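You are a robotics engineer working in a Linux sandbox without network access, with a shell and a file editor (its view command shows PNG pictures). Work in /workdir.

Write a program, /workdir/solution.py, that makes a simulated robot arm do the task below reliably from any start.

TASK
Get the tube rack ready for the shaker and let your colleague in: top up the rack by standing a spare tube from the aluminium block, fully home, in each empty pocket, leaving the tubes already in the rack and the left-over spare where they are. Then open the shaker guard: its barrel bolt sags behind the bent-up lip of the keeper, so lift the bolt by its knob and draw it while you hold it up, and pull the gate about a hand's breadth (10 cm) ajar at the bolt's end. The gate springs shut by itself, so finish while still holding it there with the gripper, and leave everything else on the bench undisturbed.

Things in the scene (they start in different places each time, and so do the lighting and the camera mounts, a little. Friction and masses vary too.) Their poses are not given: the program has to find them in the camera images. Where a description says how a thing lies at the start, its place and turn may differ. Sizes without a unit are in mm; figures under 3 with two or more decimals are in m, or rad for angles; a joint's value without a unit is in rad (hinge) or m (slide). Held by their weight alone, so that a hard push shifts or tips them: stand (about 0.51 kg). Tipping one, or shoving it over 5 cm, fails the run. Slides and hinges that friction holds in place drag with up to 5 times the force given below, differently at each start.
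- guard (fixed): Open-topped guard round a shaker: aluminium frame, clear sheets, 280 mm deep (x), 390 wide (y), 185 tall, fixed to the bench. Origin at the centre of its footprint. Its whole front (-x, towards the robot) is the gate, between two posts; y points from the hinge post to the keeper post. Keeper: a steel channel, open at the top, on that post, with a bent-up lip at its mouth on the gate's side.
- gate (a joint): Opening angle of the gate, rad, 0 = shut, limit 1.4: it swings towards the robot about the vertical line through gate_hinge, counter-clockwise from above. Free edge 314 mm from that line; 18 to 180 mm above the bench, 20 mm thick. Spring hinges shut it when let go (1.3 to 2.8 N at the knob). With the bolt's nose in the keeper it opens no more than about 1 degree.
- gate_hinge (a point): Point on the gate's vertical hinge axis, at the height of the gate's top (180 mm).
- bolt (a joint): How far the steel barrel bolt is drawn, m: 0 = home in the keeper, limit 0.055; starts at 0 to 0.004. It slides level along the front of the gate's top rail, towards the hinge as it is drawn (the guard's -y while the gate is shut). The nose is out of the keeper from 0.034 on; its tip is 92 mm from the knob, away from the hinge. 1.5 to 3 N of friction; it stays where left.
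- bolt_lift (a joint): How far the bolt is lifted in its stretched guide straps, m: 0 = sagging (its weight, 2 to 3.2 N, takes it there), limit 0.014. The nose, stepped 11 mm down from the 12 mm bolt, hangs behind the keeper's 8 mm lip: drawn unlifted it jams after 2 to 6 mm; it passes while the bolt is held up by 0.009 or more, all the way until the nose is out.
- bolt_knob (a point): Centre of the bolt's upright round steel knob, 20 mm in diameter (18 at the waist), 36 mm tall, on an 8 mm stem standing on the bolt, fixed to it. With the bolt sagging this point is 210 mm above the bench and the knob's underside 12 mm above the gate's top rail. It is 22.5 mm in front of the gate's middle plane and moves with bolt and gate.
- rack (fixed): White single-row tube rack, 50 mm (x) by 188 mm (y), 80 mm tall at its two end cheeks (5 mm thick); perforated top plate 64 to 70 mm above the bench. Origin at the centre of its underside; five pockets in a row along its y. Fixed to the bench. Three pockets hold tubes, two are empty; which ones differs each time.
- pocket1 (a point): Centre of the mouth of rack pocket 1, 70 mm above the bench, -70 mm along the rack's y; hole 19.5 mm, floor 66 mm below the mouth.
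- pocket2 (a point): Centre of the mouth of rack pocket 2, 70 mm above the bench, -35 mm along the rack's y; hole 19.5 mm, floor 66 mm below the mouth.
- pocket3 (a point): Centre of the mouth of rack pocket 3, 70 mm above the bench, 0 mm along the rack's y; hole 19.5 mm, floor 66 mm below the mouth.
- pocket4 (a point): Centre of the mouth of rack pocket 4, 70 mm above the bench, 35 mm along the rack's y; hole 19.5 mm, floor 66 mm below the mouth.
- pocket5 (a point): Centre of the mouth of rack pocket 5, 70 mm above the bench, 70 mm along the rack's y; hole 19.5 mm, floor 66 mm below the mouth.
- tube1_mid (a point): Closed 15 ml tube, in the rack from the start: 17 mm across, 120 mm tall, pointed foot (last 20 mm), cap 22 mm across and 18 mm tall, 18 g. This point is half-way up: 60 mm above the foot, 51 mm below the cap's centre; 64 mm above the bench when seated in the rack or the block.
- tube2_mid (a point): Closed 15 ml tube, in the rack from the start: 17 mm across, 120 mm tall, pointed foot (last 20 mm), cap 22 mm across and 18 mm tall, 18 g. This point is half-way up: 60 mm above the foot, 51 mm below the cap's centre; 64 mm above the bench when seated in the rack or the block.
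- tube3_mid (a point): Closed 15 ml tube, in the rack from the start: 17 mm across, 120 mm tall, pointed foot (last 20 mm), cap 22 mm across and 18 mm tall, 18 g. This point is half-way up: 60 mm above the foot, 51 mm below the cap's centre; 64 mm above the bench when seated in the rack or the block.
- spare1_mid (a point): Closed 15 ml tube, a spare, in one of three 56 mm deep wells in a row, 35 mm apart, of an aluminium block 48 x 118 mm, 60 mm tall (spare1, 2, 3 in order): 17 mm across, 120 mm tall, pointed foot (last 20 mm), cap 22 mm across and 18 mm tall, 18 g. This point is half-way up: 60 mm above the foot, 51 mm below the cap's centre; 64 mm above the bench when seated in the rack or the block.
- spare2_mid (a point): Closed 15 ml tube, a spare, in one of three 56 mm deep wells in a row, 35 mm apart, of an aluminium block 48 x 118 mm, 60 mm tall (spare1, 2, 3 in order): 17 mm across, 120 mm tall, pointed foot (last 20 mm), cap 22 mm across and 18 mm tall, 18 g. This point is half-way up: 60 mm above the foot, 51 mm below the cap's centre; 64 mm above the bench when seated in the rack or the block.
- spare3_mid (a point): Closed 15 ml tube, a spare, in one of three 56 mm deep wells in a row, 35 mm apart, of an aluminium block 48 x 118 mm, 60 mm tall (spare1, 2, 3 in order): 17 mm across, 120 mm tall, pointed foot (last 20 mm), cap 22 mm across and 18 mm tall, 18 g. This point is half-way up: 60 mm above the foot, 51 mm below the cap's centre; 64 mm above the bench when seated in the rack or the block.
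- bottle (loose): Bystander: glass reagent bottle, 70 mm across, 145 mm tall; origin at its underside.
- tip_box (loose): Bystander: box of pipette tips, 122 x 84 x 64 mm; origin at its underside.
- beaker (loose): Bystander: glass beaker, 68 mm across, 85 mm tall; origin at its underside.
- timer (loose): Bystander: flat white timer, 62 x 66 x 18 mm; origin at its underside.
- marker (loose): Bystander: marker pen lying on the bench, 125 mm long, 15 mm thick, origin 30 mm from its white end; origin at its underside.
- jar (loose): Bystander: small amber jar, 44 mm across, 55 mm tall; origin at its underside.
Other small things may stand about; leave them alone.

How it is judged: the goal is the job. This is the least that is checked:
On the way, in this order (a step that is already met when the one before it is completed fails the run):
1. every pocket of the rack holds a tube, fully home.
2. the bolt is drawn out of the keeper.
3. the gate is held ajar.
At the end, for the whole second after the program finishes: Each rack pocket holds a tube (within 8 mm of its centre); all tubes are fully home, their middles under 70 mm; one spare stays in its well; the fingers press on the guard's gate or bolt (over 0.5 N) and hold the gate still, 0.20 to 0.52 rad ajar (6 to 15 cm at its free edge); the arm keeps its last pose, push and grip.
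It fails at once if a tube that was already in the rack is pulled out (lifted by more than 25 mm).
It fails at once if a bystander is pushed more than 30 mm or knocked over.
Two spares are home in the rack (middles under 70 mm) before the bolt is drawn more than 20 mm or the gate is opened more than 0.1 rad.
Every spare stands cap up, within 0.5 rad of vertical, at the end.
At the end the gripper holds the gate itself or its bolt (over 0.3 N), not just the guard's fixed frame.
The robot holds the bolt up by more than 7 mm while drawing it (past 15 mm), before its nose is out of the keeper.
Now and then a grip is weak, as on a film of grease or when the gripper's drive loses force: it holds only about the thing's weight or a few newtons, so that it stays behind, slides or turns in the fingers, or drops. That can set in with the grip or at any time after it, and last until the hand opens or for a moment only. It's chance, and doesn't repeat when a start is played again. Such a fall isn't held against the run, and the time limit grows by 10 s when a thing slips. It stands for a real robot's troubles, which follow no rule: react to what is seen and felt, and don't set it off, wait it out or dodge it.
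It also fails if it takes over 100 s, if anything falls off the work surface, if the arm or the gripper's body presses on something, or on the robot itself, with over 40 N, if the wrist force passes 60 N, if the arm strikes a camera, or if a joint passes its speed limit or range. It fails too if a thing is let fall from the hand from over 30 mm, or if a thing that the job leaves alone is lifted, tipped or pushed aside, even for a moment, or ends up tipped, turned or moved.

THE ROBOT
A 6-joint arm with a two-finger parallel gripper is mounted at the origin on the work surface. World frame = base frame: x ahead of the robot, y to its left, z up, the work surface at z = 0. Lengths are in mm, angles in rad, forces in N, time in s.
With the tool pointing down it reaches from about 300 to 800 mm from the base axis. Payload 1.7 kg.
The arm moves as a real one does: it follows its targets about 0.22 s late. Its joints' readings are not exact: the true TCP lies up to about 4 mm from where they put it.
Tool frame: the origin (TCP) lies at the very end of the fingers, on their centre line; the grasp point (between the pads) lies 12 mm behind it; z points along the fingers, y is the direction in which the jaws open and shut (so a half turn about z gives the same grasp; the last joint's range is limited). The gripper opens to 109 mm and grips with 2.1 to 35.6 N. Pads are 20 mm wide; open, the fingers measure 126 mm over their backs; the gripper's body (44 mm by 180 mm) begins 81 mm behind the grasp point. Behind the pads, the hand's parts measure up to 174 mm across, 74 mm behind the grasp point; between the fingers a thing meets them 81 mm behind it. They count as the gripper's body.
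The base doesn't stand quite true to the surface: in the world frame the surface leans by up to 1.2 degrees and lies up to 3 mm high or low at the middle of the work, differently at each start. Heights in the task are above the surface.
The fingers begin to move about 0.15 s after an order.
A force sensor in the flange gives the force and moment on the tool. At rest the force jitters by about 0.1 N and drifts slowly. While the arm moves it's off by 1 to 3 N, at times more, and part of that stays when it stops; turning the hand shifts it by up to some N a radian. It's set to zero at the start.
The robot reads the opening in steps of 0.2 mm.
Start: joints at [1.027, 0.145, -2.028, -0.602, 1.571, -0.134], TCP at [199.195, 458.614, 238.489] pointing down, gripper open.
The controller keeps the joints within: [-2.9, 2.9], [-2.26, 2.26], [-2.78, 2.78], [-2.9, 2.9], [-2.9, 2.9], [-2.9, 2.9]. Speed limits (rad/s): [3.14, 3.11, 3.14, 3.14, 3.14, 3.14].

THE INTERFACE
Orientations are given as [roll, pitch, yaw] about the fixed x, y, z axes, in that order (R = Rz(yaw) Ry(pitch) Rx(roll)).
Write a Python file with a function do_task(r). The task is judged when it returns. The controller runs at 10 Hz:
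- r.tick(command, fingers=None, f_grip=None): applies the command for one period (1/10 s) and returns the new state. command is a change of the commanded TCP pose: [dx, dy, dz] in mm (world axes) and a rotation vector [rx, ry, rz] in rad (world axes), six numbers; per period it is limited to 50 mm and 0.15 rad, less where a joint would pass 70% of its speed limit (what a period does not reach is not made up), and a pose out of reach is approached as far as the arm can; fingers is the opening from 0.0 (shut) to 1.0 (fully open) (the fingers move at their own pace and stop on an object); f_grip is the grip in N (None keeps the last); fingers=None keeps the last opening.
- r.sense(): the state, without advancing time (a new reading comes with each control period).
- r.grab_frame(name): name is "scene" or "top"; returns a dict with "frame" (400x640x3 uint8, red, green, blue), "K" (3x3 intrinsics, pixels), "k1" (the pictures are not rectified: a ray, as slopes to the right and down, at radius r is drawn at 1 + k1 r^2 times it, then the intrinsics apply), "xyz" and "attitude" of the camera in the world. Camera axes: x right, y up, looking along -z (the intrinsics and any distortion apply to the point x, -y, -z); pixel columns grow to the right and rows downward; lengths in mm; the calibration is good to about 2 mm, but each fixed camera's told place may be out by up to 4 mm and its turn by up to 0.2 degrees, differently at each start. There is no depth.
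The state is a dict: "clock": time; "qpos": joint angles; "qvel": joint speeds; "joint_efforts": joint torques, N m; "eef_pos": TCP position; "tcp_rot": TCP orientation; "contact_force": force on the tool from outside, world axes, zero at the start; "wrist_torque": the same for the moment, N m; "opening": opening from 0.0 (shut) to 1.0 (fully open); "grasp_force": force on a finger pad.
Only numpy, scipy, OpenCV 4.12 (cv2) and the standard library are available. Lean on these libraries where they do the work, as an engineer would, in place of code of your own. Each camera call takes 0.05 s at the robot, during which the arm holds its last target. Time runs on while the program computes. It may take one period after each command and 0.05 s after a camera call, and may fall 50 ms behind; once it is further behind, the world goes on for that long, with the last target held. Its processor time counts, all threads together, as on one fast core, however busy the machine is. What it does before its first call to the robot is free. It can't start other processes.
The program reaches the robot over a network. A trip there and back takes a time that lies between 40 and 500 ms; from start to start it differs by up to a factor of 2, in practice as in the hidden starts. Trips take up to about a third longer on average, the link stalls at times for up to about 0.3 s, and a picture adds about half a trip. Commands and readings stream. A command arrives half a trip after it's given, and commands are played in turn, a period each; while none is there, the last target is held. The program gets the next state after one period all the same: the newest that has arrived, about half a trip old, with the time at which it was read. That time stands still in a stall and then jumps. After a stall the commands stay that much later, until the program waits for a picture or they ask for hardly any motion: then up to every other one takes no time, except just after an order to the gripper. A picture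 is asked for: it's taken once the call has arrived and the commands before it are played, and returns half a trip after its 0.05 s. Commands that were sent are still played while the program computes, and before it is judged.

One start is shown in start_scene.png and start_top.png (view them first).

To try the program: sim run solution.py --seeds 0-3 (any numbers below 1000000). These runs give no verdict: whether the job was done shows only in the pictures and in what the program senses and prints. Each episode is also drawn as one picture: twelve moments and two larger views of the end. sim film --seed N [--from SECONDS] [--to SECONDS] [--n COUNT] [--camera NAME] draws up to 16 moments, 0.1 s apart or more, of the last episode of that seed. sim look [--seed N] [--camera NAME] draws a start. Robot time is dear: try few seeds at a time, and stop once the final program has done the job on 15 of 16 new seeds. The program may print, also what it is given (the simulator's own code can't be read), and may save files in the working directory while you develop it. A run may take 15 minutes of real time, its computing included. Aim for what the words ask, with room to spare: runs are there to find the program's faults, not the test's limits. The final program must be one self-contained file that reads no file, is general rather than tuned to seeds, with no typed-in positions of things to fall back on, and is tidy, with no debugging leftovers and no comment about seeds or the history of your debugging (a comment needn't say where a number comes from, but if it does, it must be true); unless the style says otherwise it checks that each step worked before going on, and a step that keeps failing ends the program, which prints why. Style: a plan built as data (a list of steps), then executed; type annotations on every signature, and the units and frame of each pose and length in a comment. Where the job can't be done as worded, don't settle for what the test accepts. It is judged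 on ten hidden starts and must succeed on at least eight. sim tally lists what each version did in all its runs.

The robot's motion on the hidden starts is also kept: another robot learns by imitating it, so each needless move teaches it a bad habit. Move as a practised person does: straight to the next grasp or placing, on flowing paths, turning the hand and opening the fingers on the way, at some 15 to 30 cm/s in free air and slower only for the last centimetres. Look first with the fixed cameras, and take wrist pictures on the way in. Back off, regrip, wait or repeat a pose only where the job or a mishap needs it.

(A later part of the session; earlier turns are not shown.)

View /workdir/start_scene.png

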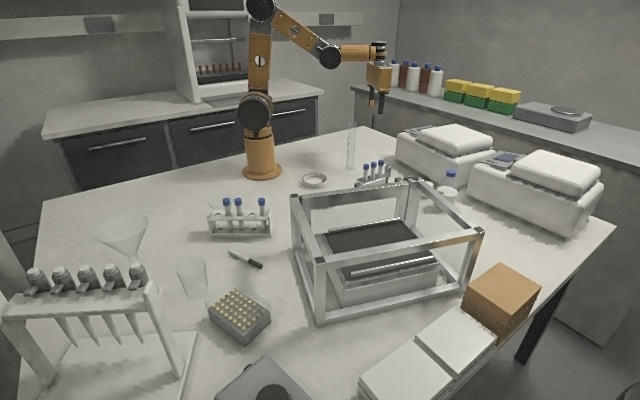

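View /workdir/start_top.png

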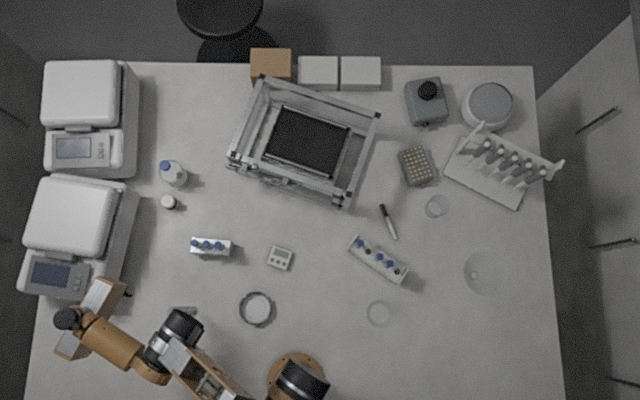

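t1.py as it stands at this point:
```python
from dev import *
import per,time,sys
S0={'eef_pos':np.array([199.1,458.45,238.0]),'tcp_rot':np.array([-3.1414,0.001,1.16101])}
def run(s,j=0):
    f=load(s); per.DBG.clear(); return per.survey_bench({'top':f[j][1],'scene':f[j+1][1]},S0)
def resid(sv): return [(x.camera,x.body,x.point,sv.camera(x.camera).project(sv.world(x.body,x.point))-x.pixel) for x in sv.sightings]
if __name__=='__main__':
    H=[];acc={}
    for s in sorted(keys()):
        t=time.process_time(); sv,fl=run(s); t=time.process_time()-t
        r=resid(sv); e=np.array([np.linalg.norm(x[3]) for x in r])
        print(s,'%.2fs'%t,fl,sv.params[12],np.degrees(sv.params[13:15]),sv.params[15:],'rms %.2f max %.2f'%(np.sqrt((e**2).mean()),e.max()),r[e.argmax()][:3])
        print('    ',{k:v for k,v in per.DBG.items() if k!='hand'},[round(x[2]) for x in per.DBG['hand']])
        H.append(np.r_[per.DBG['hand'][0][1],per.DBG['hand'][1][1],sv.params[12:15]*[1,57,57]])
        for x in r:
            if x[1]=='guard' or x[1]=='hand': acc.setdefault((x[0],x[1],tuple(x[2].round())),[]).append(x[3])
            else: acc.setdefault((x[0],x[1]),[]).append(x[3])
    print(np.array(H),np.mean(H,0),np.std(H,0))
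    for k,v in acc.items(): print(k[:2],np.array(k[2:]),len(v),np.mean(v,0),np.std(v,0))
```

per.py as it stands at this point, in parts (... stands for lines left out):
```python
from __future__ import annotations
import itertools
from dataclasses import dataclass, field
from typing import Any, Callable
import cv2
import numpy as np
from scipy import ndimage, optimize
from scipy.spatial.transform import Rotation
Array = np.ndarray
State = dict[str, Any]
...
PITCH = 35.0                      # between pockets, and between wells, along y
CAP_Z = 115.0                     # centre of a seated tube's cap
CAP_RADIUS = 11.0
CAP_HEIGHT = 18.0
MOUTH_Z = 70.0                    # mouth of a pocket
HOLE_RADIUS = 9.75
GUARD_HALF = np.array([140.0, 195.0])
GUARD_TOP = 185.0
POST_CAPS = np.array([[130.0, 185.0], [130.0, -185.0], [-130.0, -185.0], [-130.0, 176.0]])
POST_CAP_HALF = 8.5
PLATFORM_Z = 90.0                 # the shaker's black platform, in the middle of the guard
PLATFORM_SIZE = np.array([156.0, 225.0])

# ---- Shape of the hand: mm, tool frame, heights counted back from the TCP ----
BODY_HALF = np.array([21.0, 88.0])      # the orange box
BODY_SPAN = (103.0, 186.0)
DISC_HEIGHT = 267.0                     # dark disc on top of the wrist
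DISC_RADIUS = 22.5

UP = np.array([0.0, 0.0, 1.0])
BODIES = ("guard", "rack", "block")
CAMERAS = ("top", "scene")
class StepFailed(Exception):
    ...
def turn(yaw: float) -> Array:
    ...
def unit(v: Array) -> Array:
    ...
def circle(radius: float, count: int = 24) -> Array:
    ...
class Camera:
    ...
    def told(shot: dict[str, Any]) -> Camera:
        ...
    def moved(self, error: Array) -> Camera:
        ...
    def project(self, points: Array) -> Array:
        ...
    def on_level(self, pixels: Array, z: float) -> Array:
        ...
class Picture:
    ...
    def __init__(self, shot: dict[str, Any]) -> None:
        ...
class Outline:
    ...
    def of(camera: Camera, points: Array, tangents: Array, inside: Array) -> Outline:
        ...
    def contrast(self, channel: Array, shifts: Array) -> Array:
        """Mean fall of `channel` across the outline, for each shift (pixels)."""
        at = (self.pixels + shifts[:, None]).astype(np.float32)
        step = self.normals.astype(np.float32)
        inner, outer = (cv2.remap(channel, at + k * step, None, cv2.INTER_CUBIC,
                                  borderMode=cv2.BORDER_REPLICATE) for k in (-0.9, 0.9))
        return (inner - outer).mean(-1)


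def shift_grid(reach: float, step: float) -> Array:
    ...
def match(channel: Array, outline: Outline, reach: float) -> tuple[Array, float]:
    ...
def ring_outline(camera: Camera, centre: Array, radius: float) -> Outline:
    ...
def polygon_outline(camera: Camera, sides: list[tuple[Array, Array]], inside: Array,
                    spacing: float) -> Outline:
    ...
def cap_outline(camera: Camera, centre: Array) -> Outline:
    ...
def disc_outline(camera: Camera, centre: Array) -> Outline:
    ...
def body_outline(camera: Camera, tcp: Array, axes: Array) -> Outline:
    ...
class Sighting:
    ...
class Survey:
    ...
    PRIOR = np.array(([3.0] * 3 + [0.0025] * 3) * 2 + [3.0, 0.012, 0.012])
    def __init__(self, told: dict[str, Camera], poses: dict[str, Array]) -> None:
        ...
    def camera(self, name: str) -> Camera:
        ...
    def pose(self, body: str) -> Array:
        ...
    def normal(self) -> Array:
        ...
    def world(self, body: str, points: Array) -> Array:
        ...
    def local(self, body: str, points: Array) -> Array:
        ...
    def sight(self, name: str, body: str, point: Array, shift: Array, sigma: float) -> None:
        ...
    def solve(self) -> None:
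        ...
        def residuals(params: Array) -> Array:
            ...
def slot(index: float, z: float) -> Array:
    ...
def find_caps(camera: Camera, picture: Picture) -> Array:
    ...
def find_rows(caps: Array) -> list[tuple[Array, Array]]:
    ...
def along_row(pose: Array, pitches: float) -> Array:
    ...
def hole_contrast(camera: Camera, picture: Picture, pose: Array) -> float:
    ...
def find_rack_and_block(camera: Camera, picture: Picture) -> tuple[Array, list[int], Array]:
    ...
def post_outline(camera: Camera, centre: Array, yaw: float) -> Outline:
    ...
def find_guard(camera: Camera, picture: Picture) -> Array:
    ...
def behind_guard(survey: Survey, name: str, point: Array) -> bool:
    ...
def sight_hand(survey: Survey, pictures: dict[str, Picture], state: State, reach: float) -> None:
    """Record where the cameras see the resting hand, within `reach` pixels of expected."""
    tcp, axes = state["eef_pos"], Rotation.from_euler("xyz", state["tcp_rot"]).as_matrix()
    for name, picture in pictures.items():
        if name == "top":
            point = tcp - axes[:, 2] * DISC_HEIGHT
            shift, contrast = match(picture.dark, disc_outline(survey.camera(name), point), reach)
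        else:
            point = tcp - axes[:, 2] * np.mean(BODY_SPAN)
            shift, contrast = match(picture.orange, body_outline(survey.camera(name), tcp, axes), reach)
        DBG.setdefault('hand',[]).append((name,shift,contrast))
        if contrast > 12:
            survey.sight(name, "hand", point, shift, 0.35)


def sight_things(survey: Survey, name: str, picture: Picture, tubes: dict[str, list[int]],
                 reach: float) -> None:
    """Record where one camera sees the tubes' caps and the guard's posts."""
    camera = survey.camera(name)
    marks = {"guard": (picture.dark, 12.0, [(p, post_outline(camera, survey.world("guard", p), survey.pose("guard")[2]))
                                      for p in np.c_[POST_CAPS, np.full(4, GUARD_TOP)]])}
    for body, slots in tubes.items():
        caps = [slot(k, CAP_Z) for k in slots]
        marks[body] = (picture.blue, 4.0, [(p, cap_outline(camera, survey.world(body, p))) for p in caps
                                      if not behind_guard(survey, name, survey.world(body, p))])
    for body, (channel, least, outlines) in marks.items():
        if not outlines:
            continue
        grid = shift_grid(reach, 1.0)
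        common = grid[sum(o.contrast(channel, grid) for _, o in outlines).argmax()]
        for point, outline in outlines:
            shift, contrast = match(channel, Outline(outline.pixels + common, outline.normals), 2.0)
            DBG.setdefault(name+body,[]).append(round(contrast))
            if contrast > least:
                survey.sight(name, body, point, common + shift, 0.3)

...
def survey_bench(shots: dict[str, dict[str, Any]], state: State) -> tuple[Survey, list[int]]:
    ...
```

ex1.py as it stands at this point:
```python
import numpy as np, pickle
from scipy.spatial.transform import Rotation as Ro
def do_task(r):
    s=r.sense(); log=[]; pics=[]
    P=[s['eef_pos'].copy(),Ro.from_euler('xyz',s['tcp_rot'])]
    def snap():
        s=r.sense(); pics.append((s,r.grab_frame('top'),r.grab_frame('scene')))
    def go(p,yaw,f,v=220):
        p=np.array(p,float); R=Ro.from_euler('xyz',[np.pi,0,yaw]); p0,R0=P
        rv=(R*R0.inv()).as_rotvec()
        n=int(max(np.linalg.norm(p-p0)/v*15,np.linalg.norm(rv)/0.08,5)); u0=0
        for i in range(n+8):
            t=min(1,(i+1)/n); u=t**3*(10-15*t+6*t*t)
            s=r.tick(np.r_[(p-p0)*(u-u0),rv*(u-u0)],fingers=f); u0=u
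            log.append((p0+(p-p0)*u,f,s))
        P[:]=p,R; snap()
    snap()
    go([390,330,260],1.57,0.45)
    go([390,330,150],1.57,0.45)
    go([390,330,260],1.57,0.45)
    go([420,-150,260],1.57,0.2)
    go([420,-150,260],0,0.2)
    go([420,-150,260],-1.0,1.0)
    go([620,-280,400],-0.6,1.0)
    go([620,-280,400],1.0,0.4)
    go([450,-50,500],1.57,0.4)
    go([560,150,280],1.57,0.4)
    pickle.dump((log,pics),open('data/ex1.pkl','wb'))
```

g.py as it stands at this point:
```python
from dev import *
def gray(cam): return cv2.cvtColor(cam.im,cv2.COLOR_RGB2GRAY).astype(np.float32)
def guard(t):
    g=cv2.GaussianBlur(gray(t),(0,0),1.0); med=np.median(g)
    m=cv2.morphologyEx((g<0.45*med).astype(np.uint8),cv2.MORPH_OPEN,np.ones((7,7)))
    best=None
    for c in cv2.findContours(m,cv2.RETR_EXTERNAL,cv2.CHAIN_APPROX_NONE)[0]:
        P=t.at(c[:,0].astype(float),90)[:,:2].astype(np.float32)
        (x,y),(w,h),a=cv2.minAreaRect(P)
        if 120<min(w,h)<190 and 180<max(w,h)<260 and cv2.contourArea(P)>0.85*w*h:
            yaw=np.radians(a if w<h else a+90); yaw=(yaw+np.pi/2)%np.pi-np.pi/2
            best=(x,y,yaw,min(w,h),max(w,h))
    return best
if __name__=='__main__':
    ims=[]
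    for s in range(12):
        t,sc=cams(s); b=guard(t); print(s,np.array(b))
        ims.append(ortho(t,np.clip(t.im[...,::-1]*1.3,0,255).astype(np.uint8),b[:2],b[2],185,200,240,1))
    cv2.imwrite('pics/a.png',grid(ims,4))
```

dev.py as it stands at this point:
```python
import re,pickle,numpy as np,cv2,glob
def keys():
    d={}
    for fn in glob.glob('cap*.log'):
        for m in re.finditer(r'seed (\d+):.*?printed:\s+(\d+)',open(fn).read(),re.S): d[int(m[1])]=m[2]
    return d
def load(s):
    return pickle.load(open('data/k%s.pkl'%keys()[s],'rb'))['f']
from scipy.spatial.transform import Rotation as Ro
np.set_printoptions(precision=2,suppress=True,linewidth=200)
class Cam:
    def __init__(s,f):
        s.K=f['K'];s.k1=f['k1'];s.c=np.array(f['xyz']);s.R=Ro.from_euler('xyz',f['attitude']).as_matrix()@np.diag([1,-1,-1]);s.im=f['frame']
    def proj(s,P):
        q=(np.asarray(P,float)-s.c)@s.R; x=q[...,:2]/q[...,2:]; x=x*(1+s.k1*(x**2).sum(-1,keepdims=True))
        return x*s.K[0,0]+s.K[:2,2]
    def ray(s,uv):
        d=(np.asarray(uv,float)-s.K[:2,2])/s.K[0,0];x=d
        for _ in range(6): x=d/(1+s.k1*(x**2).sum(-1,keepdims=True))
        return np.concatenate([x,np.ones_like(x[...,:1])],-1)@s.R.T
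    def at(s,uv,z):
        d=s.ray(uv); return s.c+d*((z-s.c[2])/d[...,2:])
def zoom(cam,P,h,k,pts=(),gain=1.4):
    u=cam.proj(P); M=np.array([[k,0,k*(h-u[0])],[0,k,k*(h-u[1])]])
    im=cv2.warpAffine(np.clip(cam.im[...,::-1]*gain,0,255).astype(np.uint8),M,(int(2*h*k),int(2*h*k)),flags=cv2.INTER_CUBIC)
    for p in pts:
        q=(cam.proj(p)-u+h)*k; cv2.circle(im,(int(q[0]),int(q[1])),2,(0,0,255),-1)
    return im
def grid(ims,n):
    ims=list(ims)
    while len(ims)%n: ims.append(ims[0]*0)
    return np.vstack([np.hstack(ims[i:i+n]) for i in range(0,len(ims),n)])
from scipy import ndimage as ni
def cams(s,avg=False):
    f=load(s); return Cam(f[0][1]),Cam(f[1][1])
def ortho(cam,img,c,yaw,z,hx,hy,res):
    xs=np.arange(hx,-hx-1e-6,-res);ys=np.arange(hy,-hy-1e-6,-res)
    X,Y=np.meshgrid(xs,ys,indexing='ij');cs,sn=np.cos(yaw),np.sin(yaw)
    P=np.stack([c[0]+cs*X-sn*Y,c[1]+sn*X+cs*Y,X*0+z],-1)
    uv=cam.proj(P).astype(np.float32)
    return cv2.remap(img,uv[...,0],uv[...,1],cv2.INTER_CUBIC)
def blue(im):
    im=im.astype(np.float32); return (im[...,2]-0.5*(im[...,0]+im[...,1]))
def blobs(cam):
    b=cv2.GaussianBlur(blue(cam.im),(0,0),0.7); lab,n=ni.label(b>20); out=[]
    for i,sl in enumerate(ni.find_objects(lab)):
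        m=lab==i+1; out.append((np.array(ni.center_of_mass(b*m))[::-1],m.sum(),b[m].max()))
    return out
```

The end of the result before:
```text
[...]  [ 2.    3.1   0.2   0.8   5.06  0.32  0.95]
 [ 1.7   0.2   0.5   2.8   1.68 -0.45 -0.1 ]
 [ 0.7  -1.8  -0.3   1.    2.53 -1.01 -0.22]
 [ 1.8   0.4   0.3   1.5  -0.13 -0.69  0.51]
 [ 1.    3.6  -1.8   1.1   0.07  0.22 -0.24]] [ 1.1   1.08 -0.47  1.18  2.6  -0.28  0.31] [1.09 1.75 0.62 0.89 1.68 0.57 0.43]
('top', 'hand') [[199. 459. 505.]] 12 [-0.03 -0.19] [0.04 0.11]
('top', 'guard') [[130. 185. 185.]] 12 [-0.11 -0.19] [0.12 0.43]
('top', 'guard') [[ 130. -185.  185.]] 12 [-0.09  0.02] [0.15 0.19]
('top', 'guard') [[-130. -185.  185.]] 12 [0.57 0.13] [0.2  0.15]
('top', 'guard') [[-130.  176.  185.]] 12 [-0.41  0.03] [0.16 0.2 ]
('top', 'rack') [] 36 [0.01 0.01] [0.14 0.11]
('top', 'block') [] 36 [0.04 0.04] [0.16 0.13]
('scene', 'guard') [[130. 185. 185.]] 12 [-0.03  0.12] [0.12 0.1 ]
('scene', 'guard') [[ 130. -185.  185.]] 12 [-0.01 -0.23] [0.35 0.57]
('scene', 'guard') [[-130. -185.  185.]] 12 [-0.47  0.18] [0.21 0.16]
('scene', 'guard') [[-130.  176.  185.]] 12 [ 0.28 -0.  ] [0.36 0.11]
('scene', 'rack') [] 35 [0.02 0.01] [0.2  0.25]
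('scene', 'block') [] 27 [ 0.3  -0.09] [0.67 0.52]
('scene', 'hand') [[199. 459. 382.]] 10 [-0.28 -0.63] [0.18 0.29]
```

```bash
cd /workdir; python3 - <<'E'
import re
s=open('per.py').read()
s=s.replace("for k in (-0.9, 0.9))","for k in (-1.0, 1.0))").replace("if contrast > 12:","if contrast > (20 if name == 'top' else 7):")
open('per.py','w').write(s)
E
cat > t2.py <<'E'
from t1 import *
log,pics=pickle.load(open('data/ex1.pkl','rb'))
sv,fl=per.survey_bench({'top':pics[0][1],'scene':pics[0][2]},pics[0][0])
for it in range(2):
  sv.sightings=[x for x in sv.sightings if x.body!='hand' or it==0]
  for i,(s,a,b) in enumerate(pics):
    per.DBG.clear(); n=len(sv.sightings)
    per.sight_hand(sv,{'top':per.Picture(a),'scene':per.Picture(b)},s,3)
    if i in(9,): del sv.sightings[n:]
    print(s['eef_pos'].round(),[(x[1],round(x[2])) for x in per.DBG['hand']])
  sv.solve(); print(sv.params[:15]*([1,1,1,57,57,57]*2+[1,57,57]))
ims=[]
for i in (2,5,6,7,8,10):
    s,a,b=pics[i]; c=Cam(b); cc=sv.camera('scene'); c.c=cc.centre;c.R=cc.axes
    p=s['eef_pos'];R=Ro.from_euler('xyz',s['tcp_rot']).as_matrix(); o=s['opening']*109/2
    pts=[p+R@[x,y,-z] for x in(-21,21) for y in (-88,88) for z in per.BODY_SPAN]+[p+R@[22.5*np.cos(a),22.5*np.sin(a),-per.DISC_HEIGHT] for a in np.arange(12)*np.pi/6]+[p+R@[x,y,-z] for x in(-10,10) for y in (-o,o) for z in (0,24)]
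    h=300/2*1.15*320/np.linalg.norm(p+[0,0,140]-c.c)
    ims.append(cv2.resize(zoom(c,p+[0,0,135],h,900/2/h,pts,2),(900,900))[:,150:750])
cv2.imwrite('pics/a.png',grid(ims,3))
E
python3 t2.py
```

View /workdir/pics/a.png

```text
[199. 458. 238.] [(array([-0.1,  0.2]), 50), (array([0.6, 0.9]), 12)]
[390. 331. 261.] [(array([-0.1,  0.1]), 37), (array([0.2, 0.9]), 16)]
[390. 330. 151.] [(array([ 0.5, -0.1]), 33), (array([0.6, 1. ]), 13)]
[390. 330. 260.] [(array([-0.3,  0.2]), 37), (array([0.3, 0.7]), 16)]
[ 420. -150.  261.] [(array([-1.6, -0.4]), 72), (array([1.3, 1.5]), 12)]
[ 420. -150.  261.] [(array([-1.4, -0.2]), 74), (array([0.6, 1.5]), 11)]
[ 420. -150.  260.] [(array([-1.4, -0.1]), 80), (array([1.6, 1.4]), 11)]
[ 620. -280.  401.] [(array([-2.7, -3.3]), 37), (array([2.2, 1.9]), 10)]
[ 620. -280.  401.] [(array([-1.3, -0.6]), 39), (array([1.4, 2.1]), 12)]
[450. -50. 501.] [(array([-1.4, -0.2]), 59), (array([1.2, 1.8]), 8)]
[560. 150. 281.] [(array([-1. ,  0.1]), 57), (array([0.6, 1.4]), 15)]
[-1.11 -3.09  4.9   0.01  0.08 -0.06  1.89 -3.6  -0.52 -0.07 -0.03 -0.13  9.27 -0.36  0.5 ]
[199. 458. 238.] [(array([-0.1,  0.2]), 50), (array([ 0.2, -0. ]), 12)]
[390. 331. 261.] [(array([ 0.4, -0. ]), 37), (array([-0.2, -0. ]), 16)]
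[390. 330. 151.] [(array([ 0.9, -0.1]), 33), (array([0.2, 0.3]), 13)]
[390. 330. 260.] [(array([ 0.2, -0. ]), 38), (array([-0.2, -0.2]), 16)]
[ 420. -150.  261.] [(array([-0.5, -0. ]), 72), (array([0.3, 0.2]), 12)]
[ 420. -150.  261.] [(array([-0.3,  0.1]), 75), (array([-0.5,  0.2]), 11)]
[ 420. -150.  260.] [(array([-0.3,  0.2]), 80), (array([0.6, 0.1]), 11)]
[ 620. -280.  401.] [(array([-0.9, -3. ]), 37), (array([ 0.7, -0.2]), 10)]
[ 620. -280.  401.] [(array([ 0.5, -0.4]), 39), (array([-0.3, -0. ]), 12)]
[450. -50. 501.] [(array([ 0.1, -0.2]), 60), (array([ 0.3, -0. ]), 8)]
[560. 150. 281.] [(array([-0.1, -0.1]), 58), (array([-0. ,  0.2]), 15)]
[-1.23 -3.17  5.05  0.01  0.08 -0.05  1.76 -3.73 -0.57 -0.07 -0.03 -0.14  9.26 -0.36  0.5 ]
```

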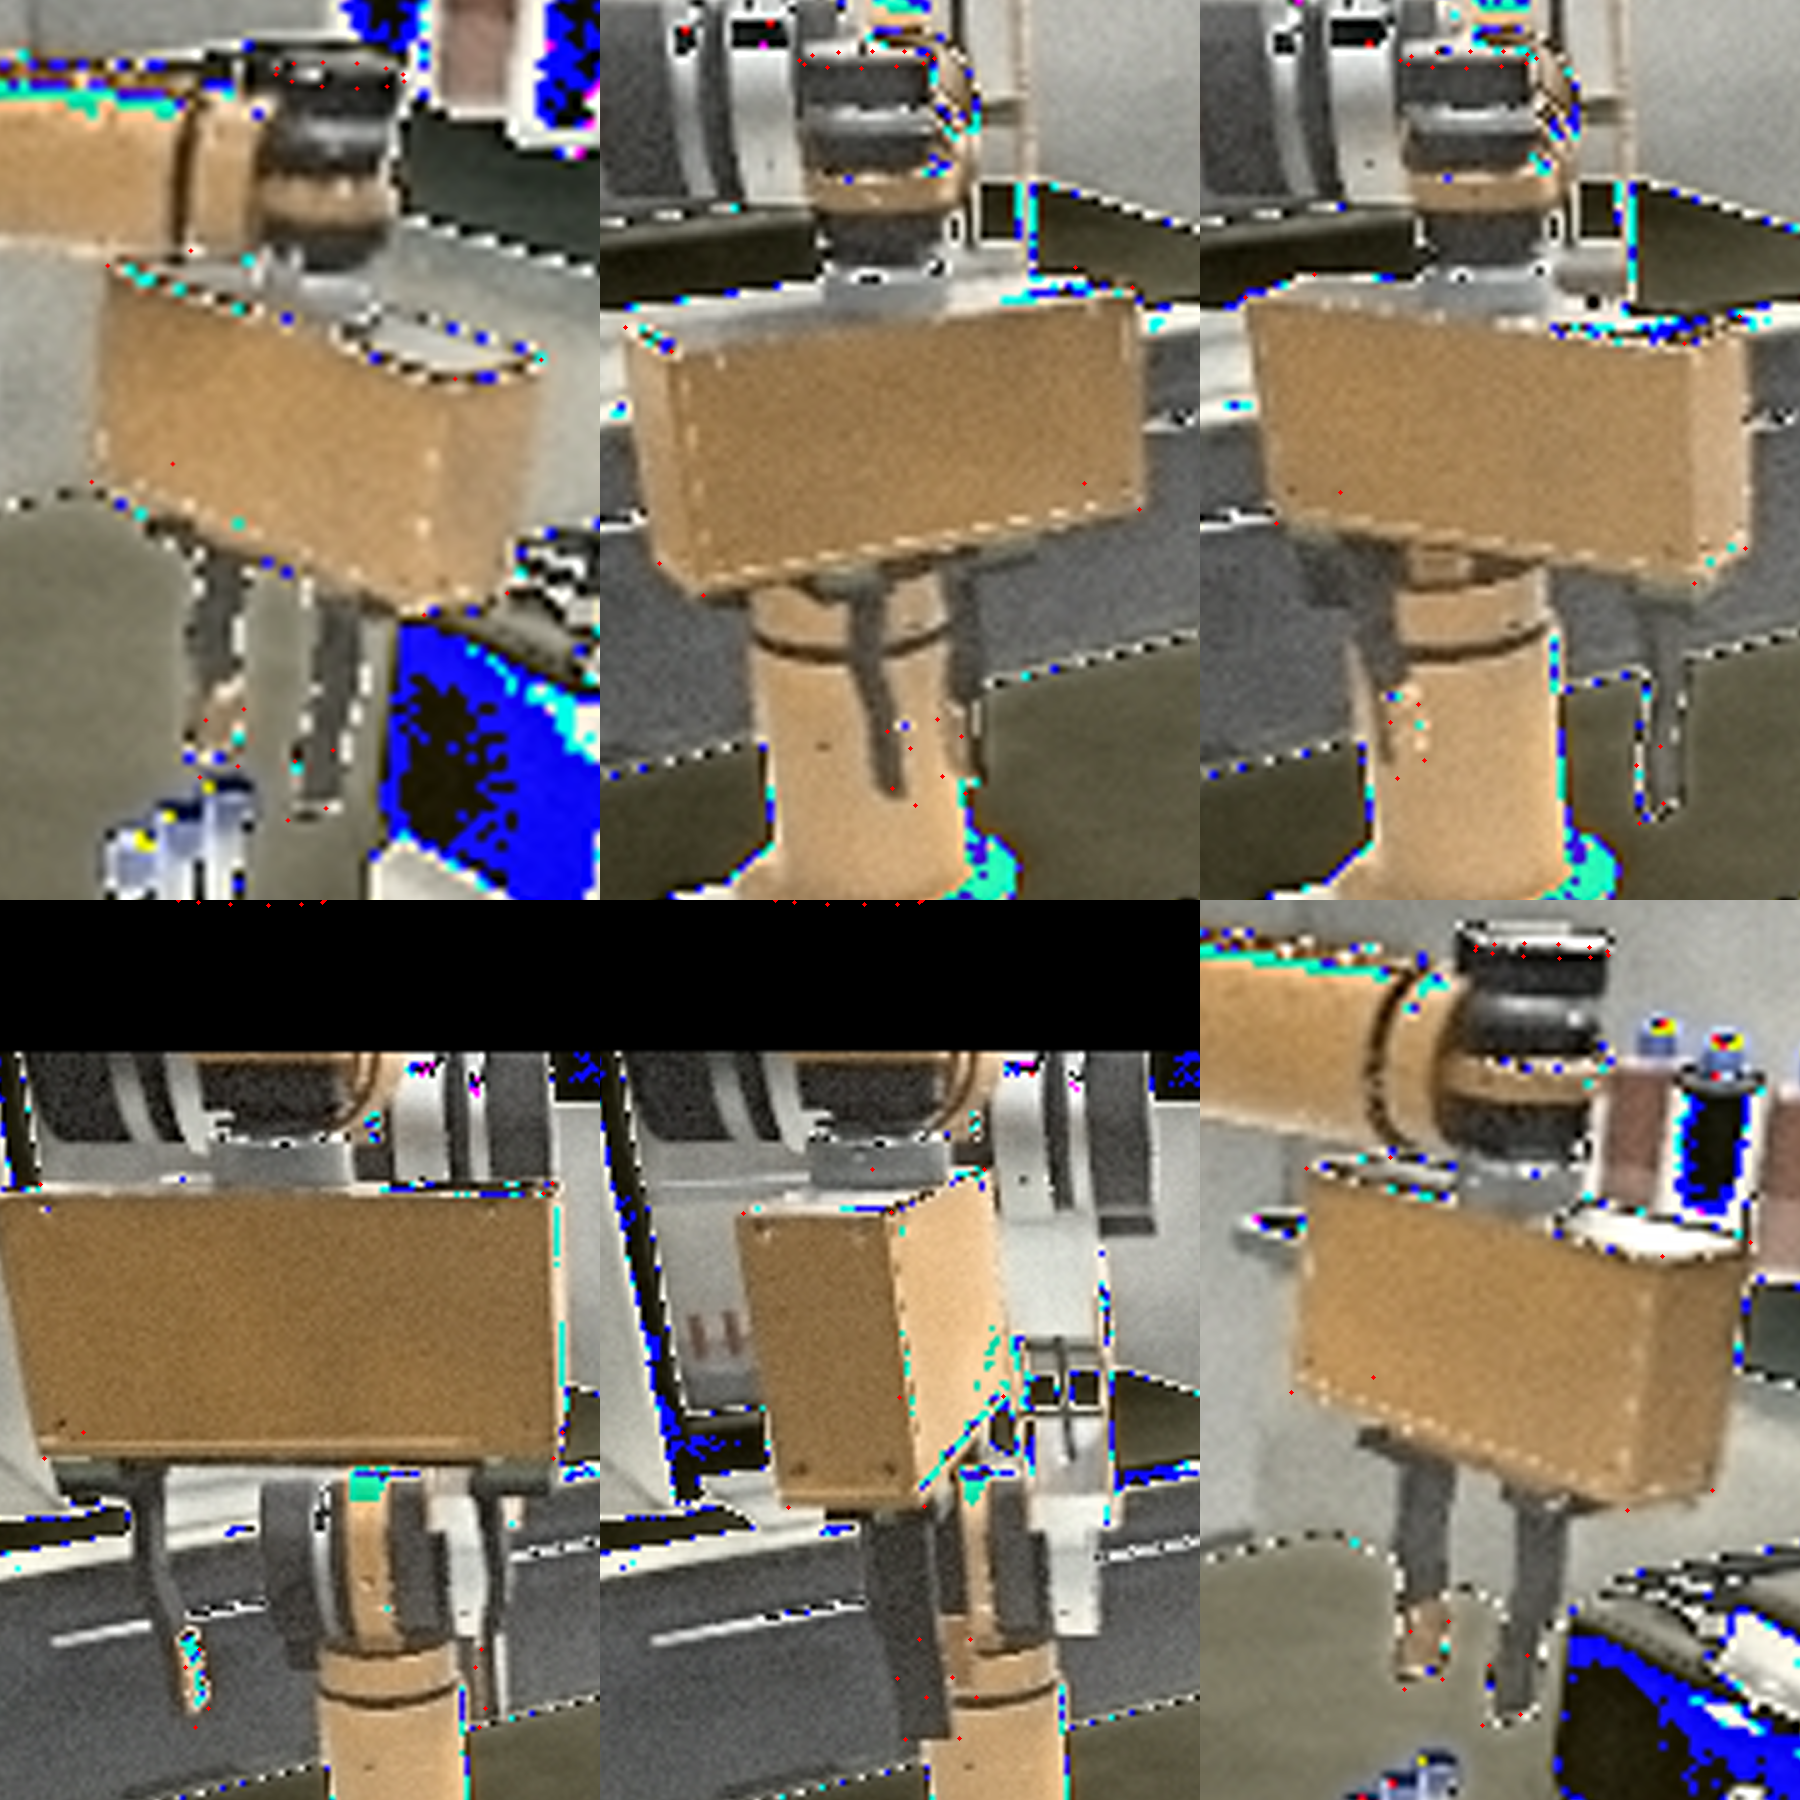

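```bash
cd /workdir; python3 - <<'E'
s=open('per.py').read()
s=s.replace("(103.0, 186.0)","(99.5, 182.5)").replace("267.0 ","265.0 ").replace("[-130.0, -185.0], [-130.0, 176.0]","[-130.0, -183.0], [-130.0, 175.0]")
a=s.index("        grid = shift_grid(reach, 1.0)\n        common"); b=s.index("DBG={}")
s=s[:a]+'''        whole = Outline(np.vstack([o.pixels for _, o in outlines]), np.vstack([o.normals for _, o in outlines]))
        common, contrast = match(channel, whole, reach)
        middles = np.array([o.pixels.mean(0) for _, o in outlines])
        if (np.linalg.norm(np.diff(middles, axis=0), axis=1) < 9).any():    # caps run together
            DBG.setdefault(name+body,[]).append(round(contrast))
            if contrast > least:
                survey.sight(name, body, np.mean([p for p, _ in outlines], axis=0), common, 0.4)
            continue
        for point, outline in outlines:
            shift, contrast = match(channel, Outline(outline.pixels + common, outline.normals), 1.5)
            DBG.setdefault(name+body,[]).append(round(contrast))
            if contrast > least:
                survey.sight(name, body, point, common + shift, 0.3)

'''+s[b:]
open('per.py','w').write(s)
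E
sed -i 's/cam.im\[...,::-1\]\*gain/cam.im[...,::-1]*float(gain)/' dev.py
python3 t1.py | tail -26; python3 t2.py | tail -12; cat > t3.py <<'E'
from t1 import *
acc=[[],[],[],[]]
for s in sorted(keys()):
    sv,fl=run(s); f=load(s)
    ys=np.arange(210,-210,-.25)
    for i,(n,kind,v) in enumerate([('top','z',228),('top','z',180),('scene','x',-152.5),('top','x',-145)]):
        ws=np.arange(-110,-200,-.25) if kind=='z' else np.arange(240,150 if i==2 else 0,-.25 if i==2 else -.5)
        W,Y=np.meshgrid(ws,ys,indexing='ij')
        P=np.stack([W,Y,W*0+v] if kind=='z' else [W*0+v,Y,W],-1)
        uv=sv.camera(n).project(sv.world('guard',P)).astype(np.float32)
        j=per.CAMERAS.index(n); g=(f[j][1]['frame'].astype(np.float32)+f[j+2][1]['frame']).mean(2)
        acc[i].append(cv2.remap(g,uv[...,0],uv[...,1],cv2.INTER_CUBIC))
out=[]
for a in acc:
    m=np.mean(a,0); m=cv2.cvtColor(cv2.normalize(m,None,0,255,cv2.NORM_MINMAX).astype(np.uint8),cv2.COLOR_GRAY2BGR)
    for y in range(-200,201,20): cv2.putText(m,str(y),((210-y)*4,12),0,.4,(0,0,255)); m[:,(210-y)*4][::8]=(0,0,255)
    m[::40,::8]=(0,255,0)
    out.append(m)
cv2.imwrite('pics/a.png',np.vstack(out))
E
python3 t3.py
```

View /workdir/pics/a.png

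```text
[[-0.5  -0.8  -0.2  -1.7   6.04 -0.28  0.57]
 [-2.4   3.1  -0.4   0.9   0.62 -0.91  0.  ]
 [ 0.3  -1.2  -0.2   0.2   1.95  0.15  0.9 ]
 [ 1.4   1.3  -0.6   1.    0.72  0.98  0.27]
 [ 1.4   1.8  -1.   -0.7   4.01 -0.74 -0.24]
 [ 0.1   1.   -0.7   0.5   2.2  -0.15  0.91]
 [ 1.6   2.7  -0.9   0.3   4.22 -0.67  0.24]
 [ 1.4   3.1   0.2  -0.1   4.5   0.38  0.88]
 [ 1.2   0.4   0.6   2.    2.04 -0.45 -0.09]
 [ 0.1  -1.6  -0.6  -0.2   0.89 -0.97 -0.27]
 [ 1.2   0.4   0.3   0.7   3.88 -0.73  0.59]
 [ 0.5   3.6  -1.7   0.2  -1.15  0.28 -0.28]] [ 0.52  1.15 -0.43  0.26  2.49 -0.26  0.29] [1.09 1.7  0.6  0.88 1.98 0.58 0.45]
('top', 'hand') [[199. 459. 503.]] 12 [-0.05 -0.17] [0.05 0.09]
('scene', 'hand') [[199. 459. 379.]] 12 [-0.16 -0.16] [0.11 0.13]
('top', 'guard') [[130. 185. 185.]] 12 [-0.15 -0.17] [0.16 0.29]
('top', 'guard') [[ 130. -185.  185.]] 12 [ 0.   -0.08] [0.16 0.18]
('top', 'guard') [[-130. -183.  185.]] 12 [0.05 0.11] [0.1 0.1]
('top', 'guard') [[-130.  175.  185.]] 12 [0.01 0.12] [0.13 0.15]
('top', 'rack') [] 36 [0. 0.] [0.14 0.1 ]
('top', 'block') [] 36 [0.03 0.03] [0.13 0.1 ]
('scene', 'guard') [[130. 185. 185.]] 12 [0.04 0.07] [0.15 0.13]
('scene', 'guard') [[ 130. -185.  185.]] 12 [-0.13 -0.09] [0.46 0.45]
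('scene', 'guard') [[-130. -183.  185.]] 12 [-0.03 -0.03] [0.1  0.15]
('scene', 'guard') [[-130.  175.  185.]] 12 [0.03 0.03] [0.42 0.14]
('scene', 'rack') [] 33 [0.   0.02] [0.19 0.21]
('scene', 'block') [] 12 [ 0.26 -0.  ] [0.15 0.17]
[199. 458. 238.] [(array([-0.1,  0.1]), 50), (array([0.1, 0.1]), 12)]
[390. 331. 261.] [(array([ 0.2, -0. ]), 37), (array([-0.3, -0. ]), 16)]
[390. 330. 151.] [(array([ 0.9, -0.2]), 33), (array([0.1, 0.2]), 13)]
[390. 330. 260.] [(array([ 0.2, -0. ]), 37), (array([-0.2, -0.3]), 16)]
[ 420. -150.  261.] [(array([-0.4,  0.1]), 72), (array([0.2, 0.1]), 12)]
[ 420. -150.  261.] [(array([-0.3,  0.2]), 74), (array([-0.4,  0.3]), 11)]
[ 420. -150.  260.] [(array([-0.3,  0.3]), 80), (array([ 0.5, -0. ]), 11)]
[ 620. -280.  401.] [(array([-1. , -2.9]), 37), (array([ 0.7, -0.2]), 10)]
[ 620. -280.  401.] [(array([ 0.4, -0.3]), 39), (array([-0.1, -0.2]), 12)]
[450. -50. 501.] [(array([-0.1, -0.1]), 60), (array([ 0.3, -0. ]), 8)]
[560. 150. 281.] [(array([-0.1, -0.1]), 58), (array([-0.1,  0.1]), 15)]
[-1.17 -2.52  2.9  -0.02  0.08 -0.08  2.17 -3.3  -3.62 -0.04 -0.09 -0.09  5.74 -0.15  0.56]
```

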